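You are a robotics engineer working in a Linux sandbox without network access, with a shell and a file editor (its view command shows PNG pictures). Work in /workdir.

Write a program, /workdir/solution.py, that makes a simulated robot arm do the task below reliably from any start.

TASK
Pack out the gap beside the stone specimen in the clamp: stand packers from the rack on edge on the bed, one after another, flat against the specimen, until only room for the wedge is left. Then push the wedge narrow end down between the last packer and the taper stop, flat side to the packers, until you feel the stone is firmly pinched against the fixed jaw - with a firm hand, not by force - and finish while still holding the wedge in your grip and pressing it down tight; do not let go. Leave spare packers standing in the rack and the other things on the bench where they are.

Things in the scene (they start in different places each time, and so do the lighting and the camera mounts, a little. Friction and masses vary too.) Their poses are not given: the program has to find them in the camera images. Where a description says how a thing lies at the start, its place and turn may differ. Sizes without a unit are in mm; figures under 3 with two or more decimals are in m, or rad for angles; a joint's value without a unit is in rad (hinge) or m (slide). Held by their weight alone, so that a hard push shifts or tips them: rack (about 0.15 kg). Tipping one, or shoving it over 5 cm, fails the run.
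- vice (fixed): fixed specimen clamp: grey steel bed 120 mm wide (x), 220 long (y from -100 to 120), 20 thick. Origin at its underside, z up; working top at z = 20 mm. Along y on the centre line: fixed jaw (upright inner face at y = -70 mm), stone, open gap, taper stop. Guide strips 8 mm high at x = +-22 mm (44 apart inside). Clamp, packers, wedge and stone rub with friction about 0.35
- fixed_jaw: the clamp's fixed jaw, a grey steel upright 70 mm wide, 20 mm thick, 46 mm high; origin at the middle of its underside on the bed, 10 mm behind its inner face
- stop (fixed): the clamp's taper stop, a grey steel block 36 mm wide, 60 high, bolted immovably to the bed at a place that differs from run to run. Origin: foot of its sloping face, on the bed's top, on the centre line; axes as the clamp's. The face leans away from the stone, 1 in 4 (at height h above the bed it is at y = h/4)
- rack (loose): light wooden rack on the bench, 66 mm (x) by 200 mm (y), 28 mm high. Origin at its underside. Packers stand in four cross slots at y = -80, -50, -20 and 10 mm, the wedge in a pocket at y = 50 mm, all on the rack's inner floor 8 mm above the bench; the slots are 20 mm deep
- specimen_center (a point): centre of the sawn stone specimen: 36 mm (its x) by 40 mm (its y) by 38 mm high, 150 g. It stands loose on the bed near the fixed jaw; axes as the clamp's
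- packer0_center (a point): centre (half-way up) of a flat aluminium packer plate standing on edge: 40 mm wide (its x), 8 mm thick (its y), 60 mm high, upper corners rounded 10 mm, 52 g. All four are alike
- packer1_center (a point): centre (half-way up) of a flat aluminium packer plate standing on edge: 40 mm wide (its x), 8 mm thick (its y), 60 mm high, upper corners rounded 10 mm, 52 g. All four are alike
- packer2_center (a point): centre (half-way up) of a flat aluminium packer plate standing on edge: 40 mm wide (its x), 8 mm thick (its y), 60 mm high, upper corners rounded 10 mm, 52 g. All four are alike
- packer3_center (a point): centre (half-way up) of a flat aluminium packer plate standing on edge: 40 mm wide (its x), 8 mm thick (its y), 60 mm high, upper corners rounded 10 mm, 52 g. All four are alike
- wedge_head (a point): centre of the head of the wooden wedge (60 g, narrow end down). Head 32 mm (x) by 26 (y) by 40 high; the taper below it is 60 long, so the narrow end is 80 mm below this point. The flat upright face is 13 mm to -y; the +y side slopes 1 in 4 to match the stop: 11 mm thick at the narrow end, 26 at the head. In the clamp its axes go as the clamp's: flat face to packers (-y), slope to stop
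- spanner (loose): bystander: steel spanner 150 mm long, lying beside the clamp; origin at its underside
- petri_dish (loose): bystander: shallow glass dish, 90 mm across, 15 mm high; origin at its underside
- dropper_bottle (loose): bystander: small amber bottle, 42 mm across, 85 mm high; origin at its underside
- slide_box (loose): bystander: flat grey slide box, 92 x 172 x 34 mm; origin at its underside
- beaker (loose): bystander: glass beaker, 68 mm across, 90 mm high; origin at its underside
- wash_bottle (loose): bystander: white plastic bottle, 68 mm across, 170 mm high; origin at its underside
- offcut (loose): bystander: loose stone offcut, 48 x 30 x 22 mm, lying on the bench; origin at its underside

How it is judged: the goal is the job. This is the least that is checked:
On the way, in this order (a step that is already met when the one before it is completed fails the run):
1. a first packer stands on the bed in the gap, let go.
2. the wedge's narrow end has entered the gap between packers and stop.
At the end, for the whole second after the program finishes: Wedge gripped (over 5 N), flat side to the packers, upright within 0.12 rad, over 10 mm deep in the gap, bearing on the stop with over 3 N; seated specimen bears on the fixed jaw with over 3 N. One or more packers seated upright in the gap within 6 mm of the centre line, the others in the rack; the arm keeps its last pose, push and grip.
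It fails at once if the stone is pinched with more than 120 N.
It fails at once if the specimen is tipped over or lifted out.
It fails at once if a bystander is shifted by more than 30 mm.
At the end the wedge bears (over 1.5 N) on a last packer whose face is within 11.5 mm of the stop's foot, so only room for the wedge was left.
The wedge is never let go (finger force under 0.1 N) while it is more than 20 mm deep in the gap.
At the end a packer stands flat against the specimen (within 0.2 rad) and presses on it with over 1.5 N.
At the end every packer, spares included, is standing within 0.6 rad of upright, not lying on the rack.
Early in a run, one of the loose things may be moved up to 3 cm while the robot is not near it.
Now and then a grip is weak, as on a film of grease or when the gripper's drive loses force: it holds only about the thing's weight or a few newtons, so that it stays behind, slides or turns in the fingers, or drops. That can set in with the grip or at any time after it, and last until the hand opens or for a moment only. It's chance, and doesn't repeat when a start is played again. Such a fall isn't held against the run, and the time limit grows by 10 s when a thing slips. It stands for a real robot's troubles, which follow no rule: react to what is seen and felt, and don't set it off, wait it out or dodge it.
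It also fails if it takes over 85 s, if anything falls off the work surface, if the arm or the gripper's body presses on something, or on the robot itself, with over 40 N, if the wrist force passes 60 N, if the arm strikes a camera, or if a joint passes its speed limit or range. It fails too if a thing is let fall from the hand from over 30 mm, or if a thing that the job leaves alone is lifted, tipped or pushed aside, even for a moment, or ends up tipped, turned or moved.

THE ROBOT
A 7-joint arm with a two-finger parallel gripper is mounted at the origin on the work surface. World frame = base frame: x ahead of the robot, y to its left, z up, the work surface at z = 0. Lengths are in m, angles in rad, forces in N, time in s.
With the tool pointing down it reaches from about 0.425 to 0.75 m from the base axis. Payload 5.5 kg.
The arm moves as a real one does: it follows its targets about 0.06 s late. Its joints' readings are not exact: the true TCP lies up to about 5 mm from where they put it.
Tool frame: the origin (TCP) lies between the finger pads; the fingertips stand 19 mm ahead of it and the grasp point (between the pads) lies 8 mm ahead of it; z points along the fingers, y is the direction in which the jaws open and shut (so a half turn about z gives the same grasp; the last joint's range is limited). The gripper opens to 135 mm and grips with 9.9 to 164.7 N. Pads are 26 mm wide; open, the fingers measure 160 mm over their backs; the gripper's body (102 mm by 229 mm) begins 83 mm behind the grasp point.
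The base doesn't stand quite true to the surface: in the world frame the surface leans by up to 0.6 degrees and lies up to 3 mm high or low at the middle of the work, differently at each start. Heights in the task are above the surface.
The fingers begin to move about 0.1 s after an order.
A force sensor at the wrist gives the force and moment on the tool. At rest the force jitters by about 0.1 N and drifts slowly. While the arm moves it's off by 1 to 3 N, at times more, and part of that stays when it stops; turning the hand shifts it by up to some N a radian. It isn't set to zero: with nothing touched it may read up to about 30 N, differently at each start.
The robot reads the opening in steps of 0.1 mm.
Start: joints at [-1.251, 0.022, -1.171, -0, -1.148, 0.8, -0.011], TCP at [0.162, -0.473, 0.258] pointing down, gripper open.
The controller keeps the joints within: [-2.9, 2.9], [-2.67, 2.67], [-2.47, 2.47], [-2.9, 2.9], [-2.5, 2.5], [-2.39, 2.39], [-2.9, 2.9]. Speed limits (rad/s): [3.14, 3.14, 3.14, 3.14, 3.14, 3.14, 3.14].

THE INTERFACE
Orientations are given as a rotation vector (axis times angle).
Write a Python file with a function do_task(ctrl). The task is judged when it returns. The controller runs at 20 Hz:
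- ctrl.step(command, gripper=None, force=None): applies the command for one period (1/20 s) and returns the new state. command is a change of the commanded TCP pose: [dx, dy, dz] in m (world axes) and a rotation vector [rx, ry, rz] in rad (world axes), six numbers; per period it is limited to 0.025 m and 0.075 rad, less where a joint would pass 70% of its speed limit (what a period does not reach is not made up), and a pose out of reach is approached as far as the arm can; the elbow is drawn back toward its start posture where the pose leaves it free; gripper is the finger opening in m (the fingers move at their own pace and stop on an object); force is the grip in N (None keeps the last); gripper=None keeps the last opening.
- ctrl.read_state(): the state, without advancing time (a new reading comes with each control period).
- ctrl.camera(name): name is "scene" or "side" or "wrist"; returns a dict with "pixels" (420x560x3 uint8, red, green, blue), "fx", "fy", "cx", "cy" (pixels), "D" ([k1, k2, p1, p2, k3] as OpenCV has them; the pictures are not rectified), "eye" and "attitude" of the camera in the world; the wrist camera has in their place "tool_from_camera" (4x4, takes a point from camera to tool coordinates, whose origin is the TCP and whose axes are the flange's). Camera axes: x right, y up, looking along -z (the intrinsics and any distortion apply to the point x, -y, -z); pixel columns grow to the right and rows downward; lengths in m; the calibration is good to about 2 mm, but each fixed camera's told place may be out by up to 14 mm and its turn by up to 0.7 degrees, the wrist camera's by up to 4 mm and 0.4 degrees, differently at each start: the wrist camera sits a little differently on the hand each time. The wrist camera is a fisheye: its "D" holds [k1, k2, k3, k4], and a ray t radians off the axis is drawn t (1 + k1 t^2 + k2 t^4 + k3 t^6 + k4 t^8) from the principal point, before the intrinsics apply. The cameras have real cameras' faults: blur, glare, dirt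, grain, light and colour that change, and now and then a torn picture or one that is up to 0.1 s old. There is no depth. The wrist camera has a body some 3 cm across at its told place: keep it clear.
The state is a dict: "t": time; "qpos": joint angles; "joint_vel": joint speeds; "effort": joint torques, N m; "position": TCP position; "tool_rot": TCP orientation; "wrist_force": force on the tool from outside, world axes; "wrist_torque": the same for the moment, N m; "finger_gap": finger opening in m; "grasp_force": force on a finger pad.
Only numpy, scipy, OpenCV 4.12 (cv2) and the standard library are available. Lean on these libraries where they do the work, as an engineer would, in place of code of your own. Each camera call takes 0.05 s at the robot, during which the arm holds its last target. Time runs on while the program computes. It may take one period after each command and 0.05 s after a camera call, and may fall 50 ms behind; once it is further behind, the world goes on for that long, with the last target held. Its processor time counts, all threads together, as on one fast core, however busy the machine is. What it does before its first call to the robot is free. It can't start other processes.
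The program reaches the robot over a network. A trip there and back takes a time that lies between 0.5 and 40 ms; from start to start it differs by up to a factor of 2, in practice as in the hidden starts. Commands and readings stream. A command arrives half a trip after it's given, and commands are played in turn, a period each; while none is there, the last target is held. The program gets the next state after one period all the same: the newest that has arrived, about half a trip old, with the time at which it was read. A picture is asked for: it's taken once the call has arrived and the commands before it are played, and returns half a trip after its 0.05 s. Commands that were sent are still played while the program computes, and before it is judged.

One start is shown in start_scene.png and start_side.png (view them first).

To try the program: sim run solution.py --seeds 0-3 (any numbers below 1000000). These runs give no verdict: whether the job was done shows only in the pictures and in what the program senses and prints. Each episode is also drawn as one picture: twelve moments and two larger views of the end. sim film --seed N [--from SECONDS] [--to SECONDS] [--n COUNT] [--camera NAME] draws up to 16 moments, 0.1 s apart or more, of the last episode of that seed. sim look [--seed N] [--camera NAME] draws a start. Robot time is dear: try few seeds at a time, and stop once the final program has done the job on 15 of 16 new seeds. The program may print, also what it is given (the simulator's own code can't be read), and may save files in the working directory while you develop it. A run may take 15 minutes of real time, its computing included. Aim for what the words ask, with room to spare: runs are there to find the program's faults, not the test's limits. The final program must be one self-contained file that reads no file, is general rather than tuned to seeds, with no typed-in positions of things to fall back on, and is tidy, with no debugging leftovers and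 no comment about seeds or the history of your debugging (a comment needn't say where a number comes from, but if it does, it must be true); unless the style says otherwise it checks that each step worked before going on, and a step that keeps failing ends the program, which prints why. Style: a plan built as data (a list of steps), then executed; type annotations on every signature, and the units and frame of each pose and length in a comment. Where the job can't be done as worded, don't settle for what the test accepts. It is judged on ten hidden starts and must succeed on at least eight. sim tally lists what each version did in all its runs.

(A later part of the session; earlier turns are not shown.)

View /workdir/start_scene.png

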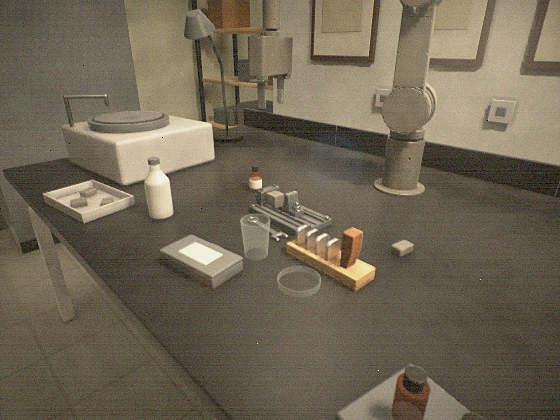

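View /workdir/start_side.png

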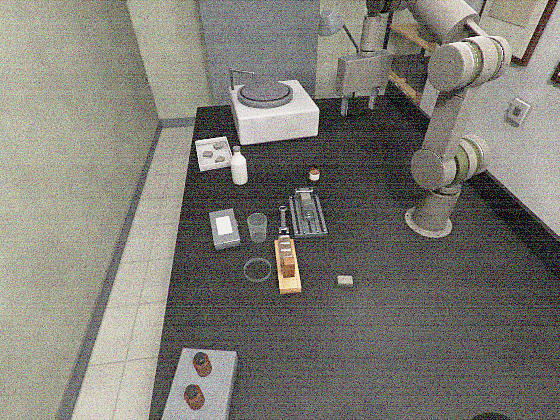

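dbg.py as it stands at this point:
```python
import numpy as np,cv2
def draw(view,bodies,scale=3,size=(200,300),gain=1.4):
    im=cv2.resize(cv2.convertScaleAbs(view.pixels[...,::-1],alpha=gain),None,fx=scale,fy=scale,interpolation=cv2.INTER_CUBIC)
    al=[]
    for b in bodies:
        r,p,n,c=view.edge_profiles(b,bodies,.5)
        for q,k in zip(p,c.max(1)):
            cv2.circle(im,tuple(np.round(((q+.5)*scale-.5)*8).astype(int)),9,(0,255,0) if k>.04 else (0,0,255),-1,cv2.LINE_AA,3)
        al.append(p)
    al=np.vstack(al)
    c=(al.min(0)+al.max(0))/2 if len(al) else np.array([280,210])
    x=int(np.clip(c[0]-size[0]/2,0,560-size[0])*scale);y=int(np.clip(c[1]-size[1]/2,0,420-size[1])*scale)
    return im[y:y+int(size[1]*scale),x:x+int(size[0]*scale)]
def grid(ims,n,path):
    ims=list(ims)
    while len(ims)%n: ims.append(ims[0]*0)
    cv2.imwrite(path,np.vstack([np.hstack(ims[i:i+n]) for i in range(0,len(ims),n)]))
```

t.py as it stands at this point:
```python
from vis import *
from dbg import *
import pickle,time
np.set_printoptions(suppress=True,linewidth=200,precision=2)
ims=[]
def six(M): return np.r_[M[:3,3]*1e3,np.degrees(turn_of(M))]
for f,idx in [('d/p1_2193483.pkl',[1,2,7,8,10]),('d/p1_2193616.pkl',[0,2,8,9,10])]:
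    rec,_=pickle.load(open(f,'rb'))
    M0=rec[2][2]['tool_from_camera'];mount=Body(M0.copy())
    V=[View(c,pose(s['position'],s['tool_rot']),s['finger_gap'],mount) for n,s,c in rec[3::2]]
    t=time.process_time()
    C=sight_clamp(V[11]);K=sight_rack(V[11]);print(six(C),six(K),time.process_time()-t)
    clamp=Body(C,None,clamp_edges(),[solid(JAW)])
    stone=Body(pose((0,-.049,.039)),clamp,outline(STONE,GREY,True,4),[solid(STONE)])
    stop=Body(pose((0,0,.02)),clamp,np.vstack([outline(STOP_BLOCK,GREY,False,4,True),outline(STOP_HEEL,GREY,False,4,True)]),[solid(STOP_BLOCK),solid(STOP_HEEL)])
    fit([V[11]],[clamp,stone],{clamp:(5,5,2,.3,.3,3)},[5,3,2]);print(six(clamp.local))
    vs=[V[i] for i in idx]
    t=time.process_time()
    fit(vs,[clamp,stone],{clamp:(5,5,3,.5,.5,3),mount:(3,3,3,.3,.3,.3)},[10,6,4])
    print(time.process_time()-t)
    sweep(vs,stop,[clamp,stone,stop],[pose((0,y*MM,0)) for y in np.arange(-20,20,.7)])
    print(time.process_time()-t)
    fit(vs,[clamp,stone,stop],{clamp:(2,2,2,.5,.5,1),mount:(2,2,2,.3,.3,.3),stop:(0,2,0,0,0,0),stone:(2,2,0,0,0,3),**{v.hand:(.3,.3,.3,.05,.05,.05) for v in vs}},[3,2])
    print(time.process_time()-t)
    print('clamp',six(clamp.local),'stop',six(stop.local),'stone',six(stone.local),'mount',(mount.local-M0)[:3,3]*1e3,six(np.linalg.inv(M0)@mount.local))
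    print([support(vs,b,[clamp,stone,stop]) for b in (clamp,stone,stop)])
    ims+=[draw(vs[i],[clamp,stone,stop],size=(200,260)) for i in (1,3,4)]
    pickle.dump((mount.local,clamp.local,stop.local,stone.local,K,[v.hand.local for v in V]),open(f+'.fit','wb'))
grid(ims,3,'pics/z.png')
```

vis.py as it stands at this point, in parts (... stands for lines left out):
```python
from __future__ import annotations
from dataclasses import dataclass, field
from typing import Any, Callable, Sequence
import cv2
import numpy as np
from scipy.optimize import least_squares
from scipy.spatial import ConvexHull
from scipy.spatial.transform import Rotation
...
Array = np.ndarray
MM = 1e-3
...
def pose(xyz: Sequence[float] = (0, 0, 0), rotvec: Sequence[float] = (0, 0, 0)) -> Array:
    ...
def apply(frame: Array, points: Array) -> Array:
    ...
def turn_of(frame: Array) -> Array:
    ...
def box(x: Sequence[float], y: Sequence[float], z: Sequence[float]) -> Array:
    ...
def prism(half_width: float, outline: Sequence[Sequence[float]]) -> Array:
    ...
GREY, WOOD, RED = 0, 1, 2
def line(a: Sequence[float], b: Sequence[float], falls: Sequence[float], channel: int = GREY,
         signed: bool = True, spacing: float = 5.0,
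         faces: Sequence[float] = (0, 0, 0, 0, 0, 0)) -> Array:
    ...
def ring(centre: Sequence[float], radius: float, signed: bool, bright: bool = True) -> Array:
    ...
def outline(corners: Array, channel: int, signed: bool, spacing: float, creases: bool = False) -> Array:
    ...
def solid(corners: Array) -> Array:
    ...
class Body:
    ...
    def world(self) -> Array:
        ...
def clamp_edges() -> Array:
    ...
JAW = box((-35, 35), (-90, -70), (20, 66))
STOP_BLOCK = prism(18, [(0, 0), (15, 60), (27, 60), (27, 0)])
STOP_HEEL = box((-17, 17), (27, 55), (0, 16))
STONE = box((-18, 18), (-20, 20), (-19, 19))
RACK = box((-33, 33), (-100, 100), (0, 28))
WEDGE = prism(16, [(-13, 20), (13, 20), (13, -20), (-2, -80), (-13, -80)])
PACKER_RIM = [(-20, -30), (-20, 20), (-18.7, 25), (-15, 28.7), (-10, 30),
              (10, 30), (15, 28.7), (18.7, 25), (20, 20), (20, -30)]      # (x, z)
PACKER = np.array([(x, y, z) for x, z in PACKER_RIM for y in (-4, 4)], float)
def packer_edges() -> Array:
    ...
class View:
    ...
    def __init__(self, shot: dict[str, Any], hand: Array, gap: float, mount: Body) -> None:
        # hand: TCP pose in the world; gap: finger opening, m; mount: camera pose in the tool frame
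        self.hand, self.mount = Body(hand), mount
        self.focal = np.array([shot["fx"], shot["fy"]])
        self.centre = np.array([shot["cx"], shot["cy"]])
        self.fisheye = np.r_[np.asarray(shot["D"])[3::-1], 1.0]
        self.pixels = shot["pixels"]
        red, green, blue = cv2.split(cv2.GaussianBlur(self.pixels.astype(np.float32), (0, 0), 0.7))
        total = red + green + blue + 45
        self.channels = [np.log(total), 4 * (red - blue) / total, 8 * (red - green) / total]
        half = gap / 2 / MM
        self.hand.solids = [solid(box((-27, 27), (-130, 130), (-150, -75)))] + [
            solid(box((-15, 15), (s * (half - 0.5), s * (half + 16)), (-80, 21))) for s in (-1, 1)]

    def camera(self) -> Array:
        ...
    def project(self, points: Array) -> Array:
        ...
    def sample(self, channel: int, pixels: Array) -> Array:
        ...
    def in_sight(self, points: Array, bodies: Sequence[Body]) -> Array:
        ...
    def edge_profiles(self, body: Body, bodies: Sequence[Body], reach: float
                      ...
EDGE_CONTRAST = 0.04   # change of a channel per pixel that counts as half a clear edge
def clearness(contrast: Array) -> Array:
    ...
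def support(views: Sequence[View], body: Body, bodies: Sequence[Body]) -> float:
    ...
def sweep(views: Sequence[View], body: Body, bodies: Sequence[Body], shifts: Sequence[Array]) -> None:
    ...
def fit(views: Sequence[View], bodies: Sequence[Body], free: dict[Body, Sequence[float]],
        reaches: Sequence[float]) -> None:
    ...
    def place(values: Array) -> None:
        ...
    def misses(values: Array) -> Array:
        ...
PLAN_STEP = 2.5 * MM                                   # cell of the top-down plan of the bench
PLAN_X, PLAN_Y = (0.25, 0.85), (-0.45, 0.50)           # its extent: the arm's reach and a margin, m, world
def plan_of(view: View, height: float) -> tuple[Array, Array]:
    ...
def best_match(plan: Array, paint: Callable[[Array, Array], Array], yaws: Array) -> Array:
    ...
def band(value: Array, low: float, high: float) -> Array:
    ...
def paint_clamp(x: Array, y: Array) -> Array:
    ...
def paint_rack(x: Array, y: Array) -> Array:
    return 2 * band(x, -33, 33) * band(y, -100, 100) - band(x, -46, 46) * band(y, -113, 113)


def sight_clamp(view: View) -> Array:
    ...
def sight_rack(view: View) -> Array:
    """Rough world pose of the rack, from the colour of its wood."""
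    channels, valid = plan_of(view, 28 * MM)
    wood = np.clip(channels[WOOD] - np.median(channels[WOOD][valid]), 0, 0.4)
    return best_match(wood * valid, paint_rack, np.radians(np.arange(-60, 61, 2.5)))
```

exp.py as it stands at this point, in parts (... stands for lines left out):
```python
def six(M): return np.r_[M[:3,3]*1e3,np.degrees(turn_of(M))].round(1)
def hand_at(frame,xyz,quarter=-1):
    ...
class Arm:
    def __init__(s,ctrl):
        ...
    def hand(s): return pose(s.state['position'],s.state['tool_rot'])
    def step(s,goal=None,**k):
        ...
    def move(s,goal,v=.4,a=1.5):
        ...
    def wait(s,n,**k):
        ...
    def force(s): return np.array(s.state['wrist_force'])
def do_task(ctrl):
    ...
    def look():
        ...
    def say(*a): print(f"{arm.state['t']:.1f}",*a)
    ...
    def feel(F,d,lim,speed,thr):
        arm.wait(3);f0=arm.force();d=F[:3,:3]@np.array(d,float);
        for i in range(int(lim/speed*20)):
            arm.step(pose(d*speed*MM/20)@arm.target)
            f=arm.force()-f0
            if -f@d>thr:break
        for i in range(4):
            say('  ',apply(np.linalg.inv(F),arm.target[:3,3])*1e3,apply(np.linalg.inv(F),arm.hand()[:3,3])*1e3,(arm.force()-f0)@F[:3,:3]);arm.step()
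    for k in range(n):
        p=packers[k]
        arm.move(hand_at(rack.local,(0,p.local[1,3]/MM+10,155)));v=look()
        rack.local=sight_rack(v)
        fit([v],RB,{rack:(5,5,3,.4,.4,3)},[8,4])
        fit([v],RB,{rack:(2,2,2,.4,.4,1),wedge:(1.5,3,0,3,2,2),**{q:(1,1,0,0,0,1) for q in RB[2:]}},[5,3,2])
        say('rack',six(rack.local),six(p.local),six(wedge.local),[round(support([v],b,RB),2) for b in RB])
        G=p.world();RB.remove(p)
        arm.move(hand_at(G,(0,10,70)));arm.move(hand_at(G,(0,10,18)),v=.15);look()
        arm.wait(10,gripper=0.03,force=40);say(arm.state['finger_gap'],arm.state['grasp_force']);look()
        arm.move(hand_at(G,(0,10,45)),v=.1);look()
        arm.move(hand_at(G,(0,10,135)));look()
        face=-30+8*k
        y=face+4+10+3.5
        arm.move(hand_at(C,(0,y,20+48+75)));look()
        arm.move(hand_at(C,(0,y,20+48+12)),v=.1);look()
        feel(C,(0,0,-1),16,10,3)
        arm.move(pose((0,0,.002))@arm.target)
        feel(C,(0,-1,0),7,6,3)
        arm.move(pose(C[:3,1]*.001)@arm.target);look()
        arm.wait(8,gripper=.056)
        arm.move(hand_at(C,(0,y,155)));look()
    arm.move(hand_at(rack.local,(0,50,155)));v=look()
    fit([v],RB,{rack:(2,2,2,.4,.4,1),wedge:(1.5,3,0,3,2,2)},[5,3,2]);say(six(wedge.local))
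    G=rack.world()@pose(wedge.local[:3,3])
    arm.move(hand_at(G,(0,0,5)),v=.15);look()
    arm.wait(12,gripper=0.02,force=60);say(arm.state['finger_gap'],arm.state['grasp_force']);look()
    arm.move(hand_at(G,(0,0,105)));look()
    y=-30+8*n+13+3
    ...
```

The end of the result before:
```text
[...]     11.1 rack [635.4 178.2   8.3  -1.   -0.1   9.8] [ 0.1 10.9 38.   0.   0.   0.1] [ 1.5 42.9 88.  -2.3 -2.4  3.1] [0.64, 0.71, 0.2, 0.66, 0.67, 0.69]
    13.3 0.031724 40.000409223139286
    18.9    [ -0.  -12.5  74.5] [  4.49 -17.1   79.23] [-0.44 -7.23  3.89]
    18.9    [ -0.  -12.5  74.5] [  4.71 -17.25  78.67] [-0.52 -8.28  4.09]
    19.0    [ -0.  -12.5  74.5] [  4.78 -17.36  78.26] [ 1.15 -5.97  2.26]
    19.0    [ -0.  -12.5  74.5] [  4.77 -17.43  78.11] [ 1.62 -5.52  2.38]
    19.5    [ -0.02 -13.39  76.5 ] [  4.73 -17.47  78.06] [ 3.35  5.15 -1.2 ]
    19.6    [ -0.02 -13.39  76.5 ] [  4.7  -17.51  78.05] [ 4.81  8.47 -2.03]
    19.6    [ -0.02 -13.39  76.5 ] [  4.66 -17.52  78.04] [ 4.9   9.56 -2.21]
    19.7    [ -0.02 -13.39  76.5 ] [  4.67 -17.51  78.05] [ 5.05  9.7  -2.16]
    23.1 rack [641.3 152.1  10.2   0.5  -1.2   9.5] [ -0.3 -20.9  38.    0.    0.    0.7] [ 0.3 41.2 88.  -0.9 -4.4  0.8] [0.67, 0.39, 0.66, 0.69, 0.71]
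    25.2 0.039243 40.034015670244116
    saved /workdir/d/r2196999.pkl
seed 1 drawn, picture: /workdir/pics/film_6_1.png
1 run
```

```bash
cd /workdir; cat > shots.py <<'E'
import sys,pickle,cv2,numpy as np
from dbg import grid
rec,log=pickle.load(open(sys.argv[1],'rb'))
a,b=int(sys.argv[2]),int(sys.argv[3])
ims=[]
for i,(n,s,c) in list(enumerate(rec))[a:b]:
    im=cv2.convertScaleAbs(c['pixels'][:350,130:430,::-1],alpha=1.3);im=cv2.resize(im,None,fx=1.4,fy=1.4,interpolation=cv2.INTER_CUBIC)
    cv2.putText(im,f"{i} t={s['t']:.1f}",(3,18),0,.6,(0,255,255),2);ims.append(im)
grid(ims,4,'pics/z.png');print(len(rec))
E
python3 shots.py d/r2196999.pkl 1 17
```

View /workdir/pics/z.png

```text
20
```

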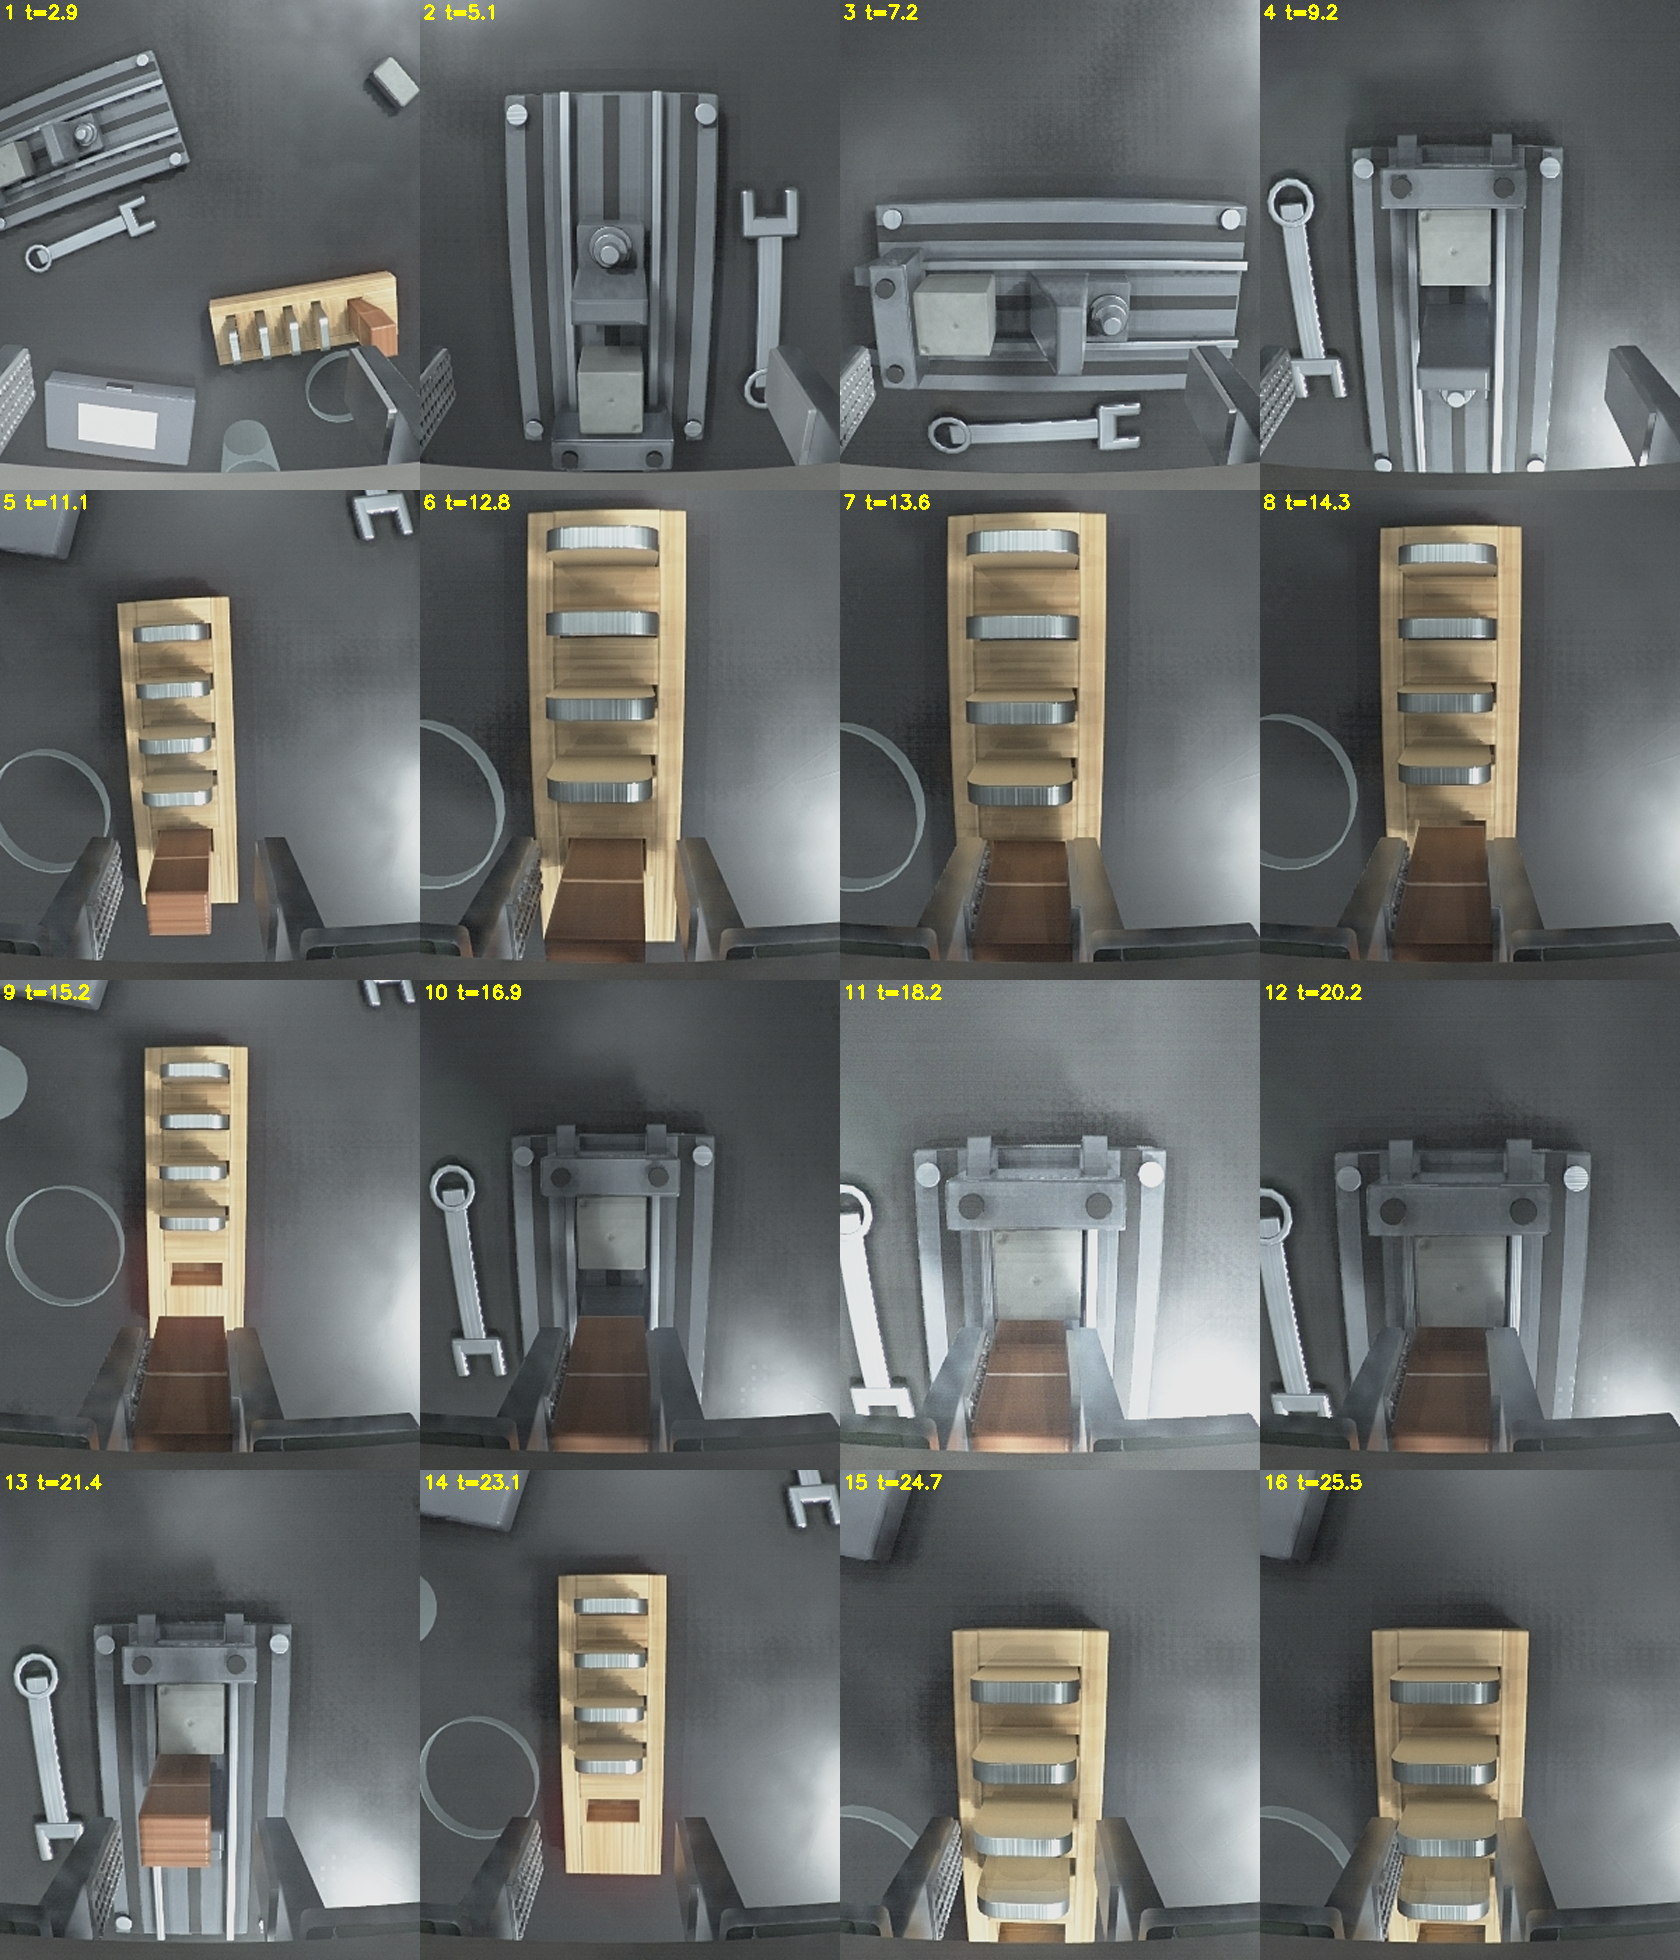

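```bash
cd /workdir; cat > t.py <<'E'
from vis import *
from dbg import *
import pickle,time
np.set_printoptions(suppress=True,linewidth=200,precision=2)
ims=[];pl=[]
def six(M): return np.r_[M[:3,3]*1e3,np.degrees(turn_of(M))]
rec,_=pickle.load(open('d/r2196999.pkl','rb'))
M0=rec[2][2]['tool_from_camera'];mount=Body(pose((0,.002,-.00125))@M0)
V=[View(c,pose(s['position'],s['tool_rot']),s['finger_gap'],mount) for n,s,c in rec]
for i in (1,5,14):
    v=V[i];K=sight_rack(v);print(six(K))
    ch,valid=plan_of(v,.028);pl.append(np.clip(ch[1]*150*valid+40,0,255).astype(np.uint8))
    rack=Body(K,None,outline(RACK,WOOD,True,5),[solid(RACK)])
    packers=[Body(pose((0,y*MM,.038)),rack,packer_edges(),[solid(PACKER)]) for y in (10,-20,-50,-80)]
    wedge=Body(pose((0,.05,.088)),rack,outline(WEDGE,RED,True,3),[solid(WEDGE)])
    RB=[rack,wedge]+packers
    ims.append(draw(v,RB,size=(200,280),gain=1.1))
grid(ims+[cv2.resize(cv2.cvtColor(p,cv2.COLOR_GRAY2BGR),(600,840)) for p in pl],3,'pics/z.png')
E
python3 t.py
```

View /workdir/pics/z.png

```text
[632.5 150.    0.    0.    0.   10. ]
[637.5 180.    0.    0.    0.   10. ]
[645.  155.    0.    0.    0.    7.5]
```

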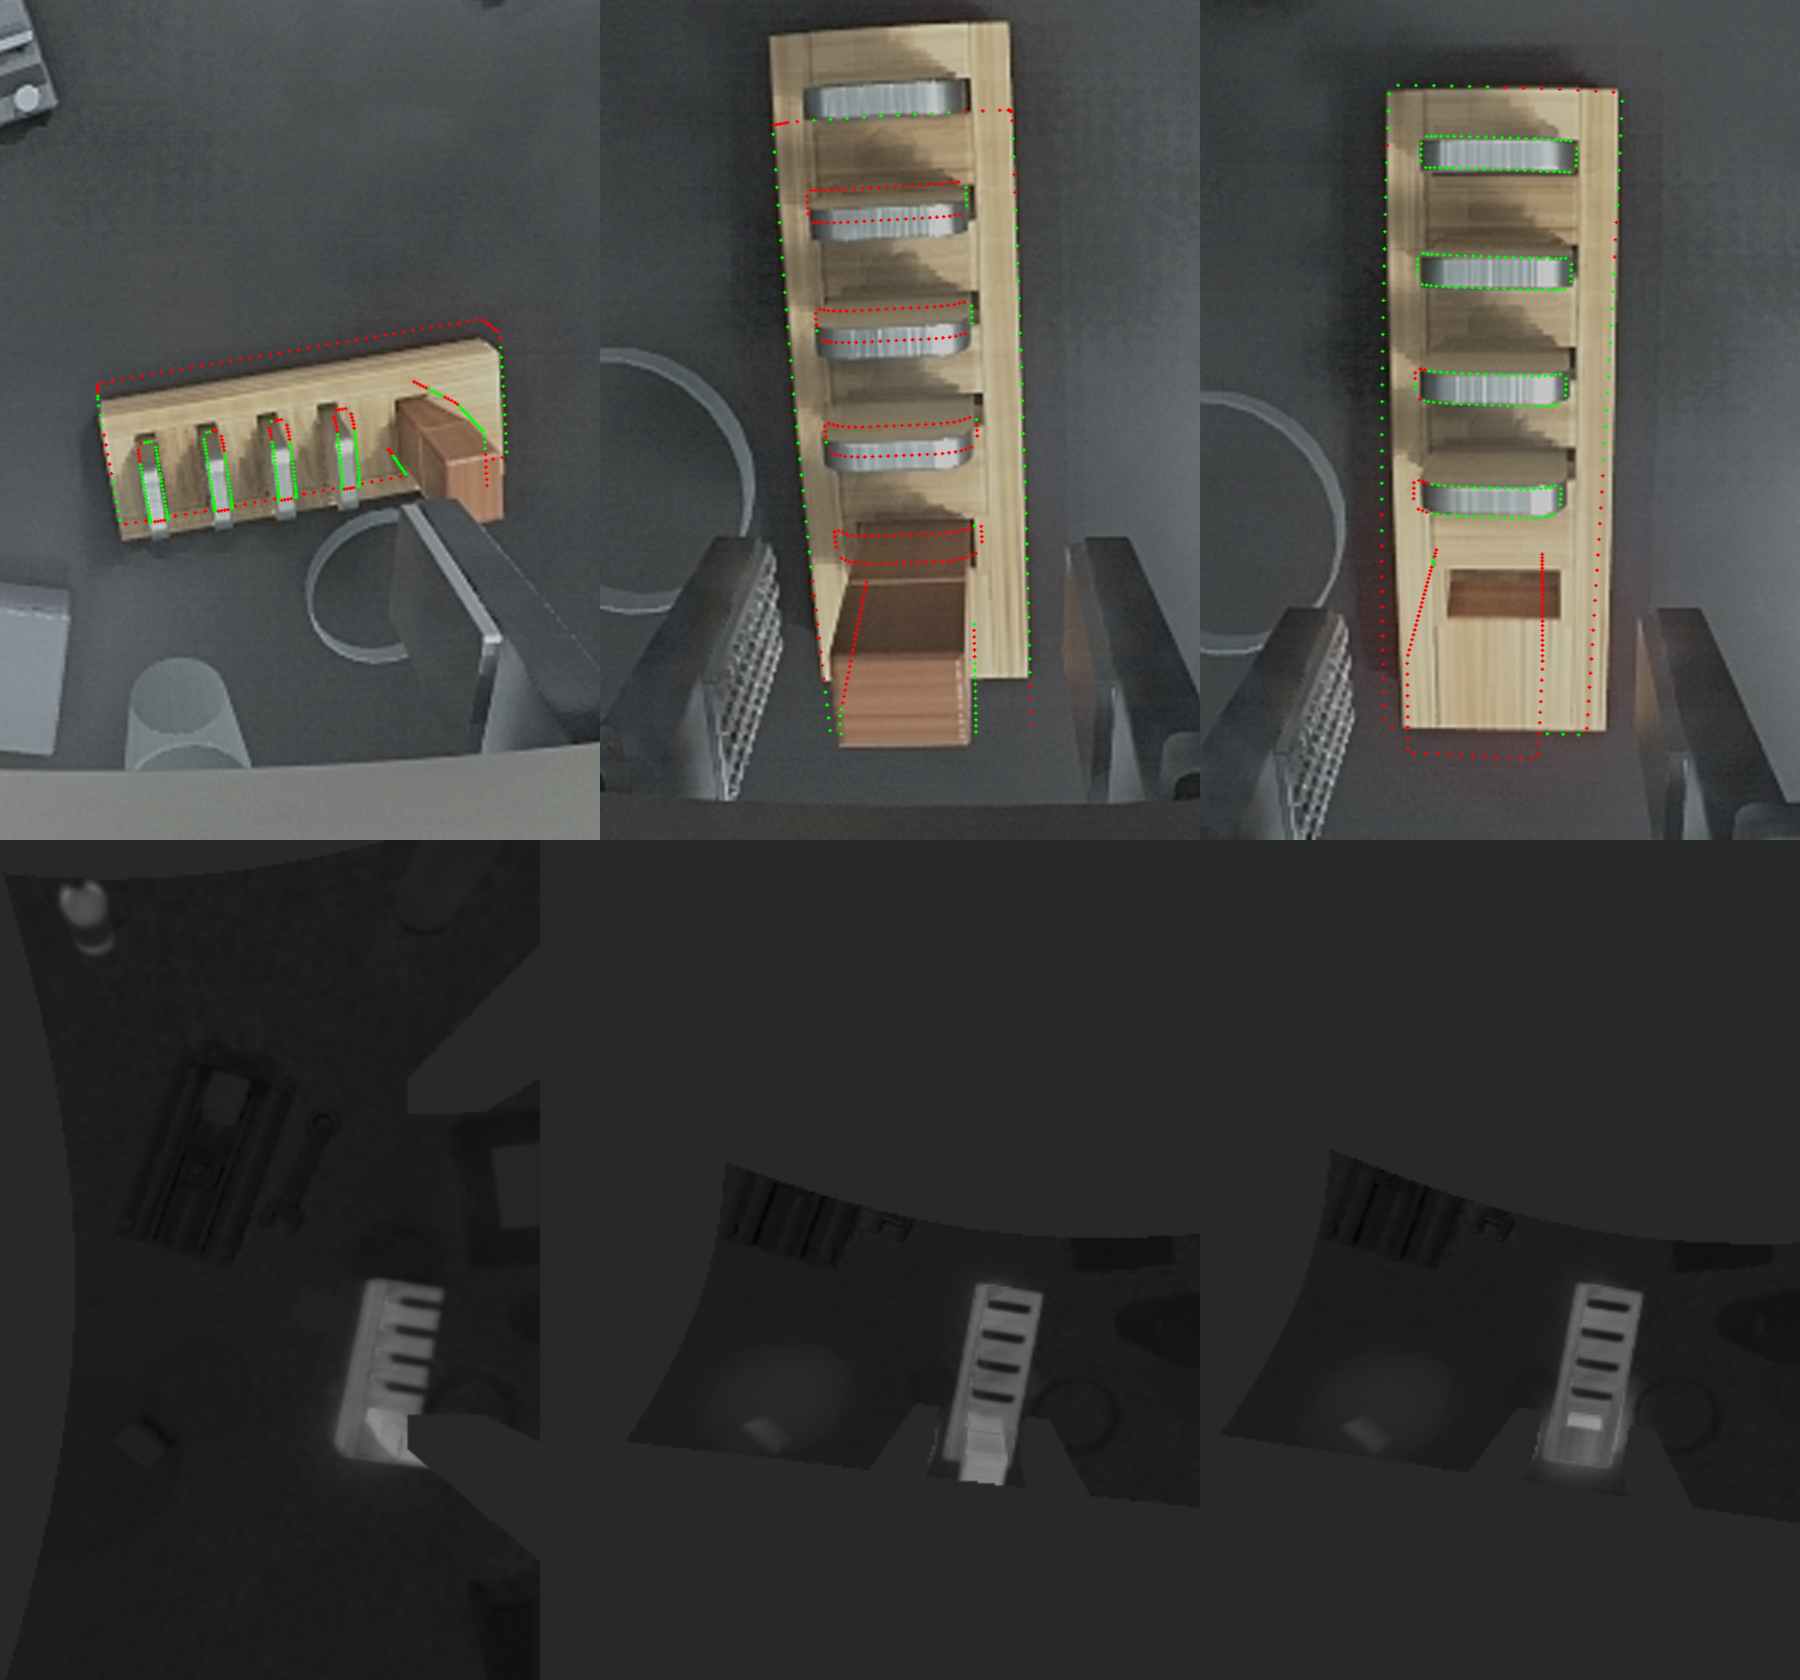

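```bash
cd /workdir; python3 - <<'E'
s=open('vis.py').read()
s=s.replace("""    return 2 * band(x, -33, 33) * band(y, -100, 100) - band(x, -46, 46) * band(y, -113, 113)""",
'''    """The far end is left out: the wedge's head may hide it."""
    return 2 * band(x, -33, 33) * band(y, -100, 70) - band(x, -55, 55) * band(y, -135, 70)''')
s=s.replace("""0, 0.4)
    return best_match(wood * valid,""","""0, 0.4)
    wood = cv2.morphologyEx(wood, cv2.MORPH_CLOSE, np.ones((7, 7)))       # fills in the packers' tops
    return best_match(wood * valid,""")
open('vis.py','w').write(s)
E
cat > t.py <<'E'
from vis import *
from dbg import *
import pickle,time
np.set_printoptions(suppress=True,linewidth=200,precision=2)
ims=[];pl=[]
def six(M): return np.r_[M[:3,3]*1e3,np.degrees(turn_of(M))]
for f,idx,dm in [('d/r2196999.pkl',[1,5,14],(0,.002,-.00125)),('d/p1_2193483.pkl',[9,11,15],(0,.002,-.00125)),('d/p1_2193616.pkl',[9,13,15],(-.0016,-.0005,-.003))]:
  rec,_=pickle.load(open(f,'rb'))
  M0=rec[2][2]['tool_from_camera'];mount=Body(pose(dm)@M0)
  for i in idx:
    n,s,c=rec[i];v=View(c,pose(s['position'],s['tool_rot']),s['finger_gap'],mount);K=sight_rack(v)
    rack=Body(K,None,outline(RACK,WOOD,True,5),[solid(RACK)])
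    packers=[Body(pose((0,y*MM,.038)),rack,packer_edges(),[solid(PACKER)]) for y in (10,-20,-50,-80)]
    wedge=Body(pose((0,.05,.088)),rack,outline(WEDGE,RED,True,3),[solid(WEDGE)])
    RB=[rack,wedge]+packers
    fit([v],RB,{rack:(5,5,3,.4,.4,3),wedge:(1.5,4,0,3,2,2)},[10,6,4])
    fit([v],RB,{rack:(2,2,2,.4,.4,1),wedge:(1.5,3,0,3,2,2),**{q:(1,1,0,0,0,1) for q in RB[2:]}},[5,3,2])
    print(six(K),six(rack.local),six(wedge.local),np.array([p.local[:2,3] for p in packers]).ravel()*1e3,[round(support([v],b,RB),2) for b in RB])
    ims.append(draw(v,RB,scale=2.5,size=(240,240),gain=1.1))
grid(ims,3,'pics/z.png')
E
python3 t.py
```

View /workdir/pics/z.png

```text
[635.  147.5   0.    0.    0.   12.5] [637.8  148.72   8.93  -0.26   0.94  10.25] [ 2.87 57.43 88.01  0.71 -0.54  3.24] [  0.39   9.02   0.73 -20.11   0.56 -49.78   0.56 -78.68] [0.72, 0.79, 0.69, 0.67, 0.68, 0.67]
[642.5 152.5   0.    0.    0.   10. ] [641.65 153.82   5.42  -0.4   -0.37  10.04] [ 1.92 60.4  88.03  2.3  -0.05  0.73] [  0.05   8.25  -0.25 -20.77  -0.3  -50.01  -0.23 -79.15] [0.73, 0.75, 0.68, 0.69, 0.71, 0.73]
[642.5 152.5   0.    0.    0.   10. ] [642.03 153.48   3.95  -0.53  -0.11  10.25] [-0.73 48.72 87.87 11.72 -0.77  3.94] [ -0.1    8.62  -0.3  -20.4    0.52 -49.93   0.46 -78.81] [0.51, 0.55, 0.68, 0.68, 0.71, 0.74]
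[640.  152.5   0.    0.    0.    5. ] [638.36 153.45   1.71   0.24   0.4    8.46] [-0.41 57.24 88.01 -1.59  1.03  0.12] [ -1.     9.45  -0.29 -20.2   -0.36 -50.08   0.61 -79.47] [0.57, 0.74, 0.66, 0.69, 0.7, 0.36]
[635.  162.5   0.    0.    0.    5. ] [634.71 169.83   3.05  -0.19   0.21   9.08] [ 0.51 40.95 87.99 -1.8  -0.66  0.26] [  0.06  10.51  -0.05 -20.37   0.03 -49.93  -0.   -79.97] [0.44, 0.68, 0.28, 0.04, -0.01, 0.04]
[637.5 165.    0.    0.    0.   10. ] [638.54 166.02   4.04   0.11   0.39   9.89] [ 0.24 45.79 88.01 -0.5  -1.69  4.05] [  0.04   9.49   0.13 -20.1    0.05 -51.45   0.33 -79.07] [0.53, 0.7, -0.07, 0.01, -0.3, -0.07]
[455.  147.5   0.    0.    0.   15. ] [446.94 145.27  -0.37   0.45   1.    15.92] [ 0.27 57.41 88.    0.02  0.21 -2.53] [  0.18   8.74  -0.27 -21.26   1.24 -51.08   1.64 -80.88] [0.69, 0.7, 0.65, 0.61, 0.6, 0.32]
[447.5 150.    0.    0.    0.   15. ] [450.16 144.31   5.29  -0.25  -0.07  15.82] [-1.47 56.54 88.    0.92  1.44 -1.55] [ -0.01   9.23   0.68 -20.24   0.72 -49.52  -1.22 -78.08] [0.57, 0.75, 0.72, 0.71, 0.69, 0.43]
[450.  165.    0.    0.    0.   17.5] [444.26 170.72   7.89  -0.19  -0.75  16.47] [ 1.68 46.06 87.98  2.13  0.11  0.9 ] [  1.2    9.75  -1.31 -20.88  -1.04 -49.74  -1.28 -79.04] [0.44, 0.06, 0.23, 0.56, 0.53, 0.54]
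```

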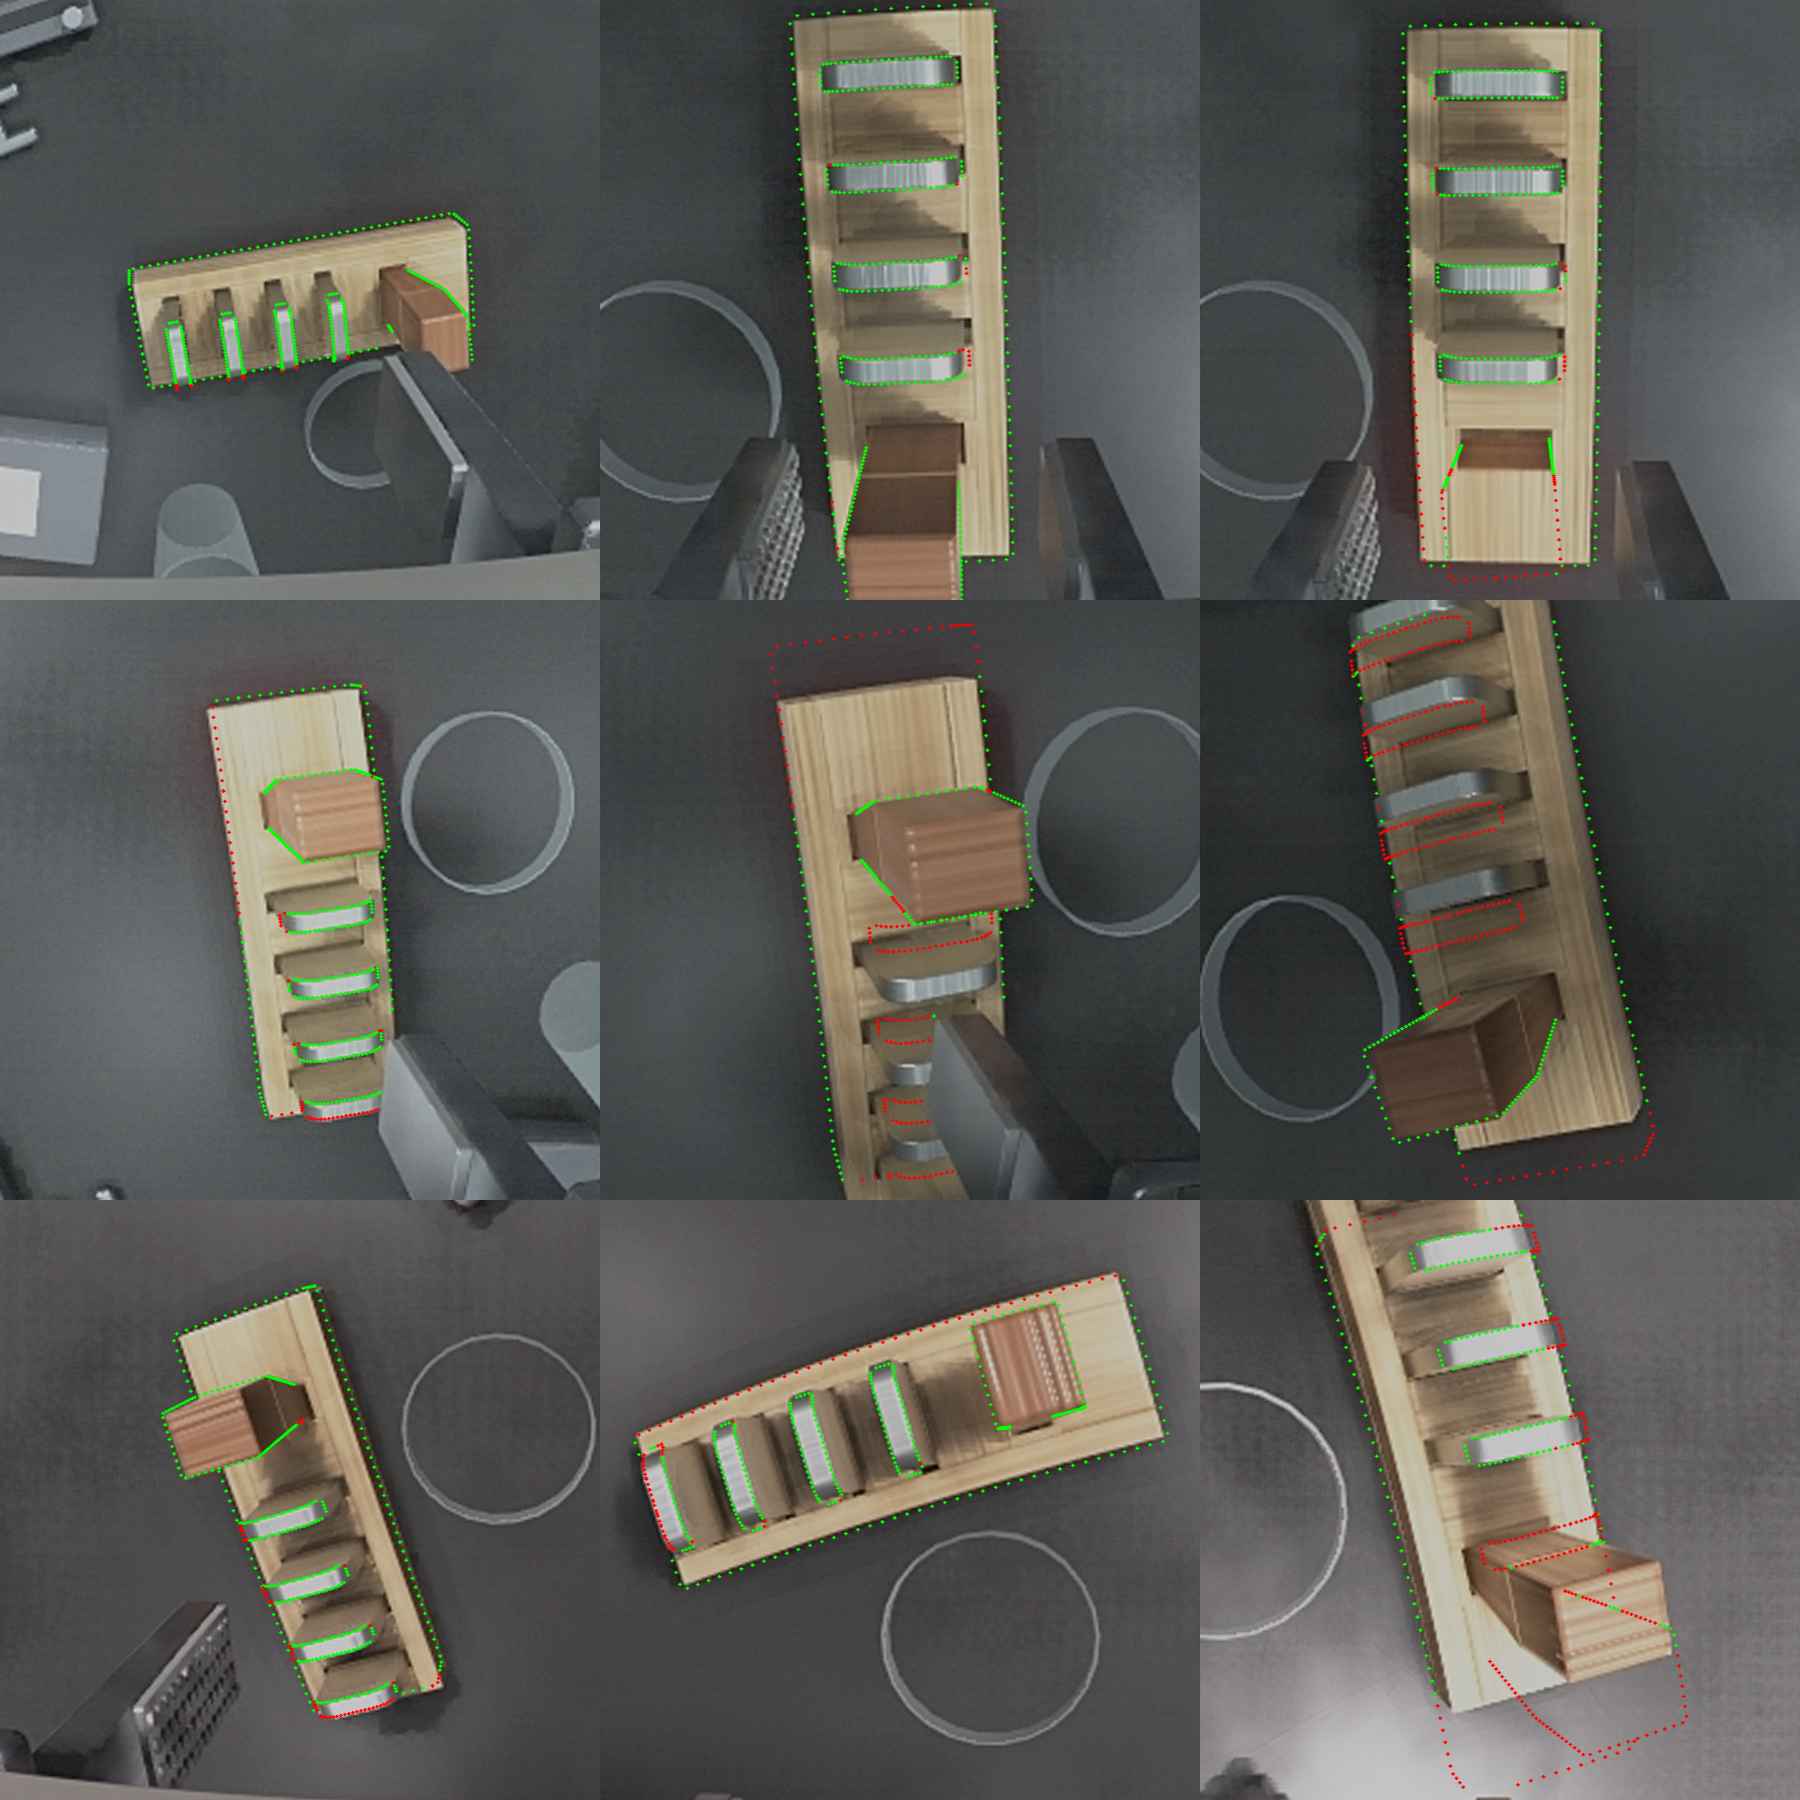

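```bash
cd /workdir; python3 - <<'E'
s=open('vis.py').read()
a=s.index("        total = red + green"); b=s.index("        half = gap / 2")
s=s[:a]+"""        total = red + green + blue
        light = cv2.blur(total, (21, 21)) + 45
        self.channels = [total / light, 4 * (red - blue) / light,
                         8 * (red - green - 0.45 * (green - blue)) / light]
"""+s[b:]
s=s.replace("np.clip(channels[WOOD] - np.median(channels[WOOD][valid]), 0, 0.4)","np.clip(channels[WOOD] - np.median(channels[WOOD][valid]), 0, 0.4)")
open('vis.py','w').write(s)
s=open('exp.py').read()
s=s.replace("pose((0,.05,.088))","pose((0,.0575,.088))").replace("(0,p.local[1,3]/MM+10,155)","(0,45,175)").replace("(0,50,155)","(0,45,175)")
open('exp.py','w').write(s)
E
sed -i 's/pose((0,.05,.088))/pose((0,.0575,.088))/' t.py; python3 t.py; cat vis.py exp.py rec.py > dev.py; sim run dev.py --seeds 1
```

```text
[635.  147.5   0.    0.    0.   12.5] [641.79 150.33   0.24  -0.2    0.59   9.85] [ 0.52 58.24 88.    0.32 -0.47  1.02] [  0.27   9.73   0.43 -19.96   0.59 -50.05   0.46 -79.63] [0.71, 0.73, 0.69, 0.67, 0.66, 0.66]
[642.5 152.5   0.    0.    0.   10. ] [641.72 154.84   0.53  -0.17   0.27   9.75] [ 0.37 57.89 87.99  1.59 -0.02 -0.37] [  1.06   9.34   0.55 -20.33  -0.15 -50.05  -0.36 -79.72] [0.74, 0.69, 0.7, 0.7, 0.71, 0.71]
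[642.5 152.5   0.    0.    0.   10. ] [642.33 154.52   0.29  -0.15   0.22   9.48] [-2.19 54.06 88.02 -1.53 -1.57 -0.13] [  0.92   9.29   0.59 -20.26  -0.04 -49.99  -0.13 -79.39] [0.71, 0.4, 0.69, 0.7, 0.72, 0.71]
[637.5 152.5   0.    0.    0.    7.5] [638.55 152.16  -0.23  -0.01   0.35   9.66] [ 0.5  57.63 88.   -0.65  0.6  -0.27] [  0.67   9.71   0.35 -20.18  -0.29 -50.04  -0.22 -79.75] [0.6, 0.71, 0.69, 0.69, 0.68, 0.46]
[635.  162.5   0.    0.    0.    5. ] [639.79 150.86  -2.74  -0.44   0.2    9.78] [ 0.64 58.16 88.   -0.48  0.1   0.28] [  0.24  10.06   0.27 -19.99  -0.46 -50.     0.   -80.  ] [0.69, 0.63, 0.69, 0.65, 0.68, 0.0]
[637.5 165.    0.    0.    0.   10. ] [640.63 164.9   -0.81  -0.36  -0.09   9.75] [ 2.06 54.58 88.02  1.07 -5.68  0.25] [ -0.02  10.     0.05 -19.17  -0.   -50.04   0.07 -79.99] [0.52, 0.31, -0.23, 0.08, -0.05, -0.23]
[452.5 147.5   0.    0.    0.   15. ] [450.63 145.54   2.56   0.42   0.23  15.83] [ 0.93 57.66 88.01 -1.2  -2.44  0.9 ] [  0.22   9.69   0.12 -19.97   0.33 -49.74   1.42 -79.38] [0.64, 0.5, 0.62, 0.6, 0.58, 0.36]
[447.5 147.5   0.    0.    0.   15. ] [448.66 143.88   4.11   0.26   0.45  15.92] [-0.73 58.37 88.    2.53  1.65 -1.53] [ -0.45   9.72   0.19 -19.77   0.12 -49.31   0.68 -78.66] [0.72, 0.7, 0.69, 0.68, 0.66, 0.44]
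[450.  162.5   0.    0.    0.   17.5] [445.1  164.72   6.09  -0.15  -0.28  16.14] [ 0.55 58.77 88.04  2.29 -0.34 -0.01] [ -0.07   9.91  -0.43 -20.56  -0.11 -49.03  -0.24 -79.89] [0.42, 0.06, 0.12, -0.0, 0.04, -0.13]
seed 1: ran (43.08 s, 1.41 s of it while the program computed)
  peaks (forces smoothed over 0.04 s; joint_speed as a share of its limit): {'wrist_N': 20.16, 'joint_speed': 0.45}
  printed:
    2.9 [ 458.4 -106.4    0.7    0.     0.1   17.8] [635.  147.5   0.    0.    0.   10. ]
    9.2 clamp [ 455.8 -102.2   -0.3    0.2    0.6   17.9] stop [ 0. -8. 20.  0.  0.  0.] stone [ -0.4 -49.3  39.    0.    0.   -0.3] mount [ 0.32  2.18 -1.04] [0.8186475036833872, 0.8067728810439886, 0.6273648948685353]
    11.2 rack [640.3 152.9   0.5  -0.4   0.5   9.8] [ 1.   9.3 38.   0.   0.  -0. ] [ 0.4 57.7 88.   1.  -0.1 -0.4] [0.73, 0.72, 0.72, 0.7, 0.71, 0.68]
    13.4 0.039552 40.00085033476353
    19.5    [ -0.  -12.5  69. ] [ -0.02 -12.91  70.68] [-1.85  0.65 10.94]
    19.5    [ -0.  -12.5  69. ] [  0.02 -12.93  70.65] [-3.08  1.   17.54]
    19.6    [ -0.  -12.5  69. ] [  0.03 -12.96  70.63] [-4.16  1.38 19.88]
    19.6    [ -0.  -12.5  69. ] [  0.02 -12.95  70.62] [-4.31  1.29 19.83]
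    20.3    [ -0.02 -14.29  71.  ] [  0.   -13.59  70.66] [ 2.02  3.32 -1.91]
    20.3    [ -0.02 -14.29  71.  ] [  0.06 -13.85  70.67] [ 2.99  2.8  -4.4 ]
    20.4    [ -0.02 -14.29  71.  ] [  0.22 -14.17  70.69] [ 3.07  1.1  -8.19]
    20.4    [ -0.02 -14.29  71.  ] [  0.23 -14.24  70.7 ] [ 2.87  1.74 -8.71]
    23.9 rack [641.9 153.1   0.4  -0.4   0.4   9.5] [  0.2 -20.4  38.    0.    0.    0.3] [-0.2 56.8 88.  -2.6  0.7  1. ] [0.67, 0.69, 0.66, 0.7, 0.66]
    26.1 0.039552 40.00518165528774
    32.0    [-0.  -4.5 69.5] [-0.05 -4.81 70.98] [-2.24  1.1  10.79]
    32.1    [-0.  -4.5 69.5] [-0.03 -4.84 70.94] [-3.68  0.87 15.51]
    32.1    [-0.  -4.5 69.5] [ 0.   -4.86 70.94] [-4.8   0.98 17.81]
    32.2    [-0.  -4.5 69.5] [-0.01 -4.87 70.93] [-4.94  0.99 17.72]
    32.8    [-0.02 -5.99 71.5 ] [-0.06 -5.61 70.96] [ 2.83  4.06 -2.03]
    32.8    [-0.02 -5.99 71.5 ] [-0.06 -5.84 70.95] [ 3.41  4.2  -3.54]
    32.9    [-0.02 -5.99 71.5 ] [ 0.02 -5.81 70.96] [ 1.2   3.27 -2.82]
    32.9    [-0.02 -5.99 71.5 ] [ 0.01 -5.81 70.95] [ 1.    3.23 -2.51]
    36.3 [ 0.2 57.4 87.9 -1.1  1.3  0.9]
    38.1 0.031724 59.94006156921387
    saved /workdir/d/r2198129.pkl
seed 1 drawn, picture: /workdir/pics/film_7_1.png
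1 run
```

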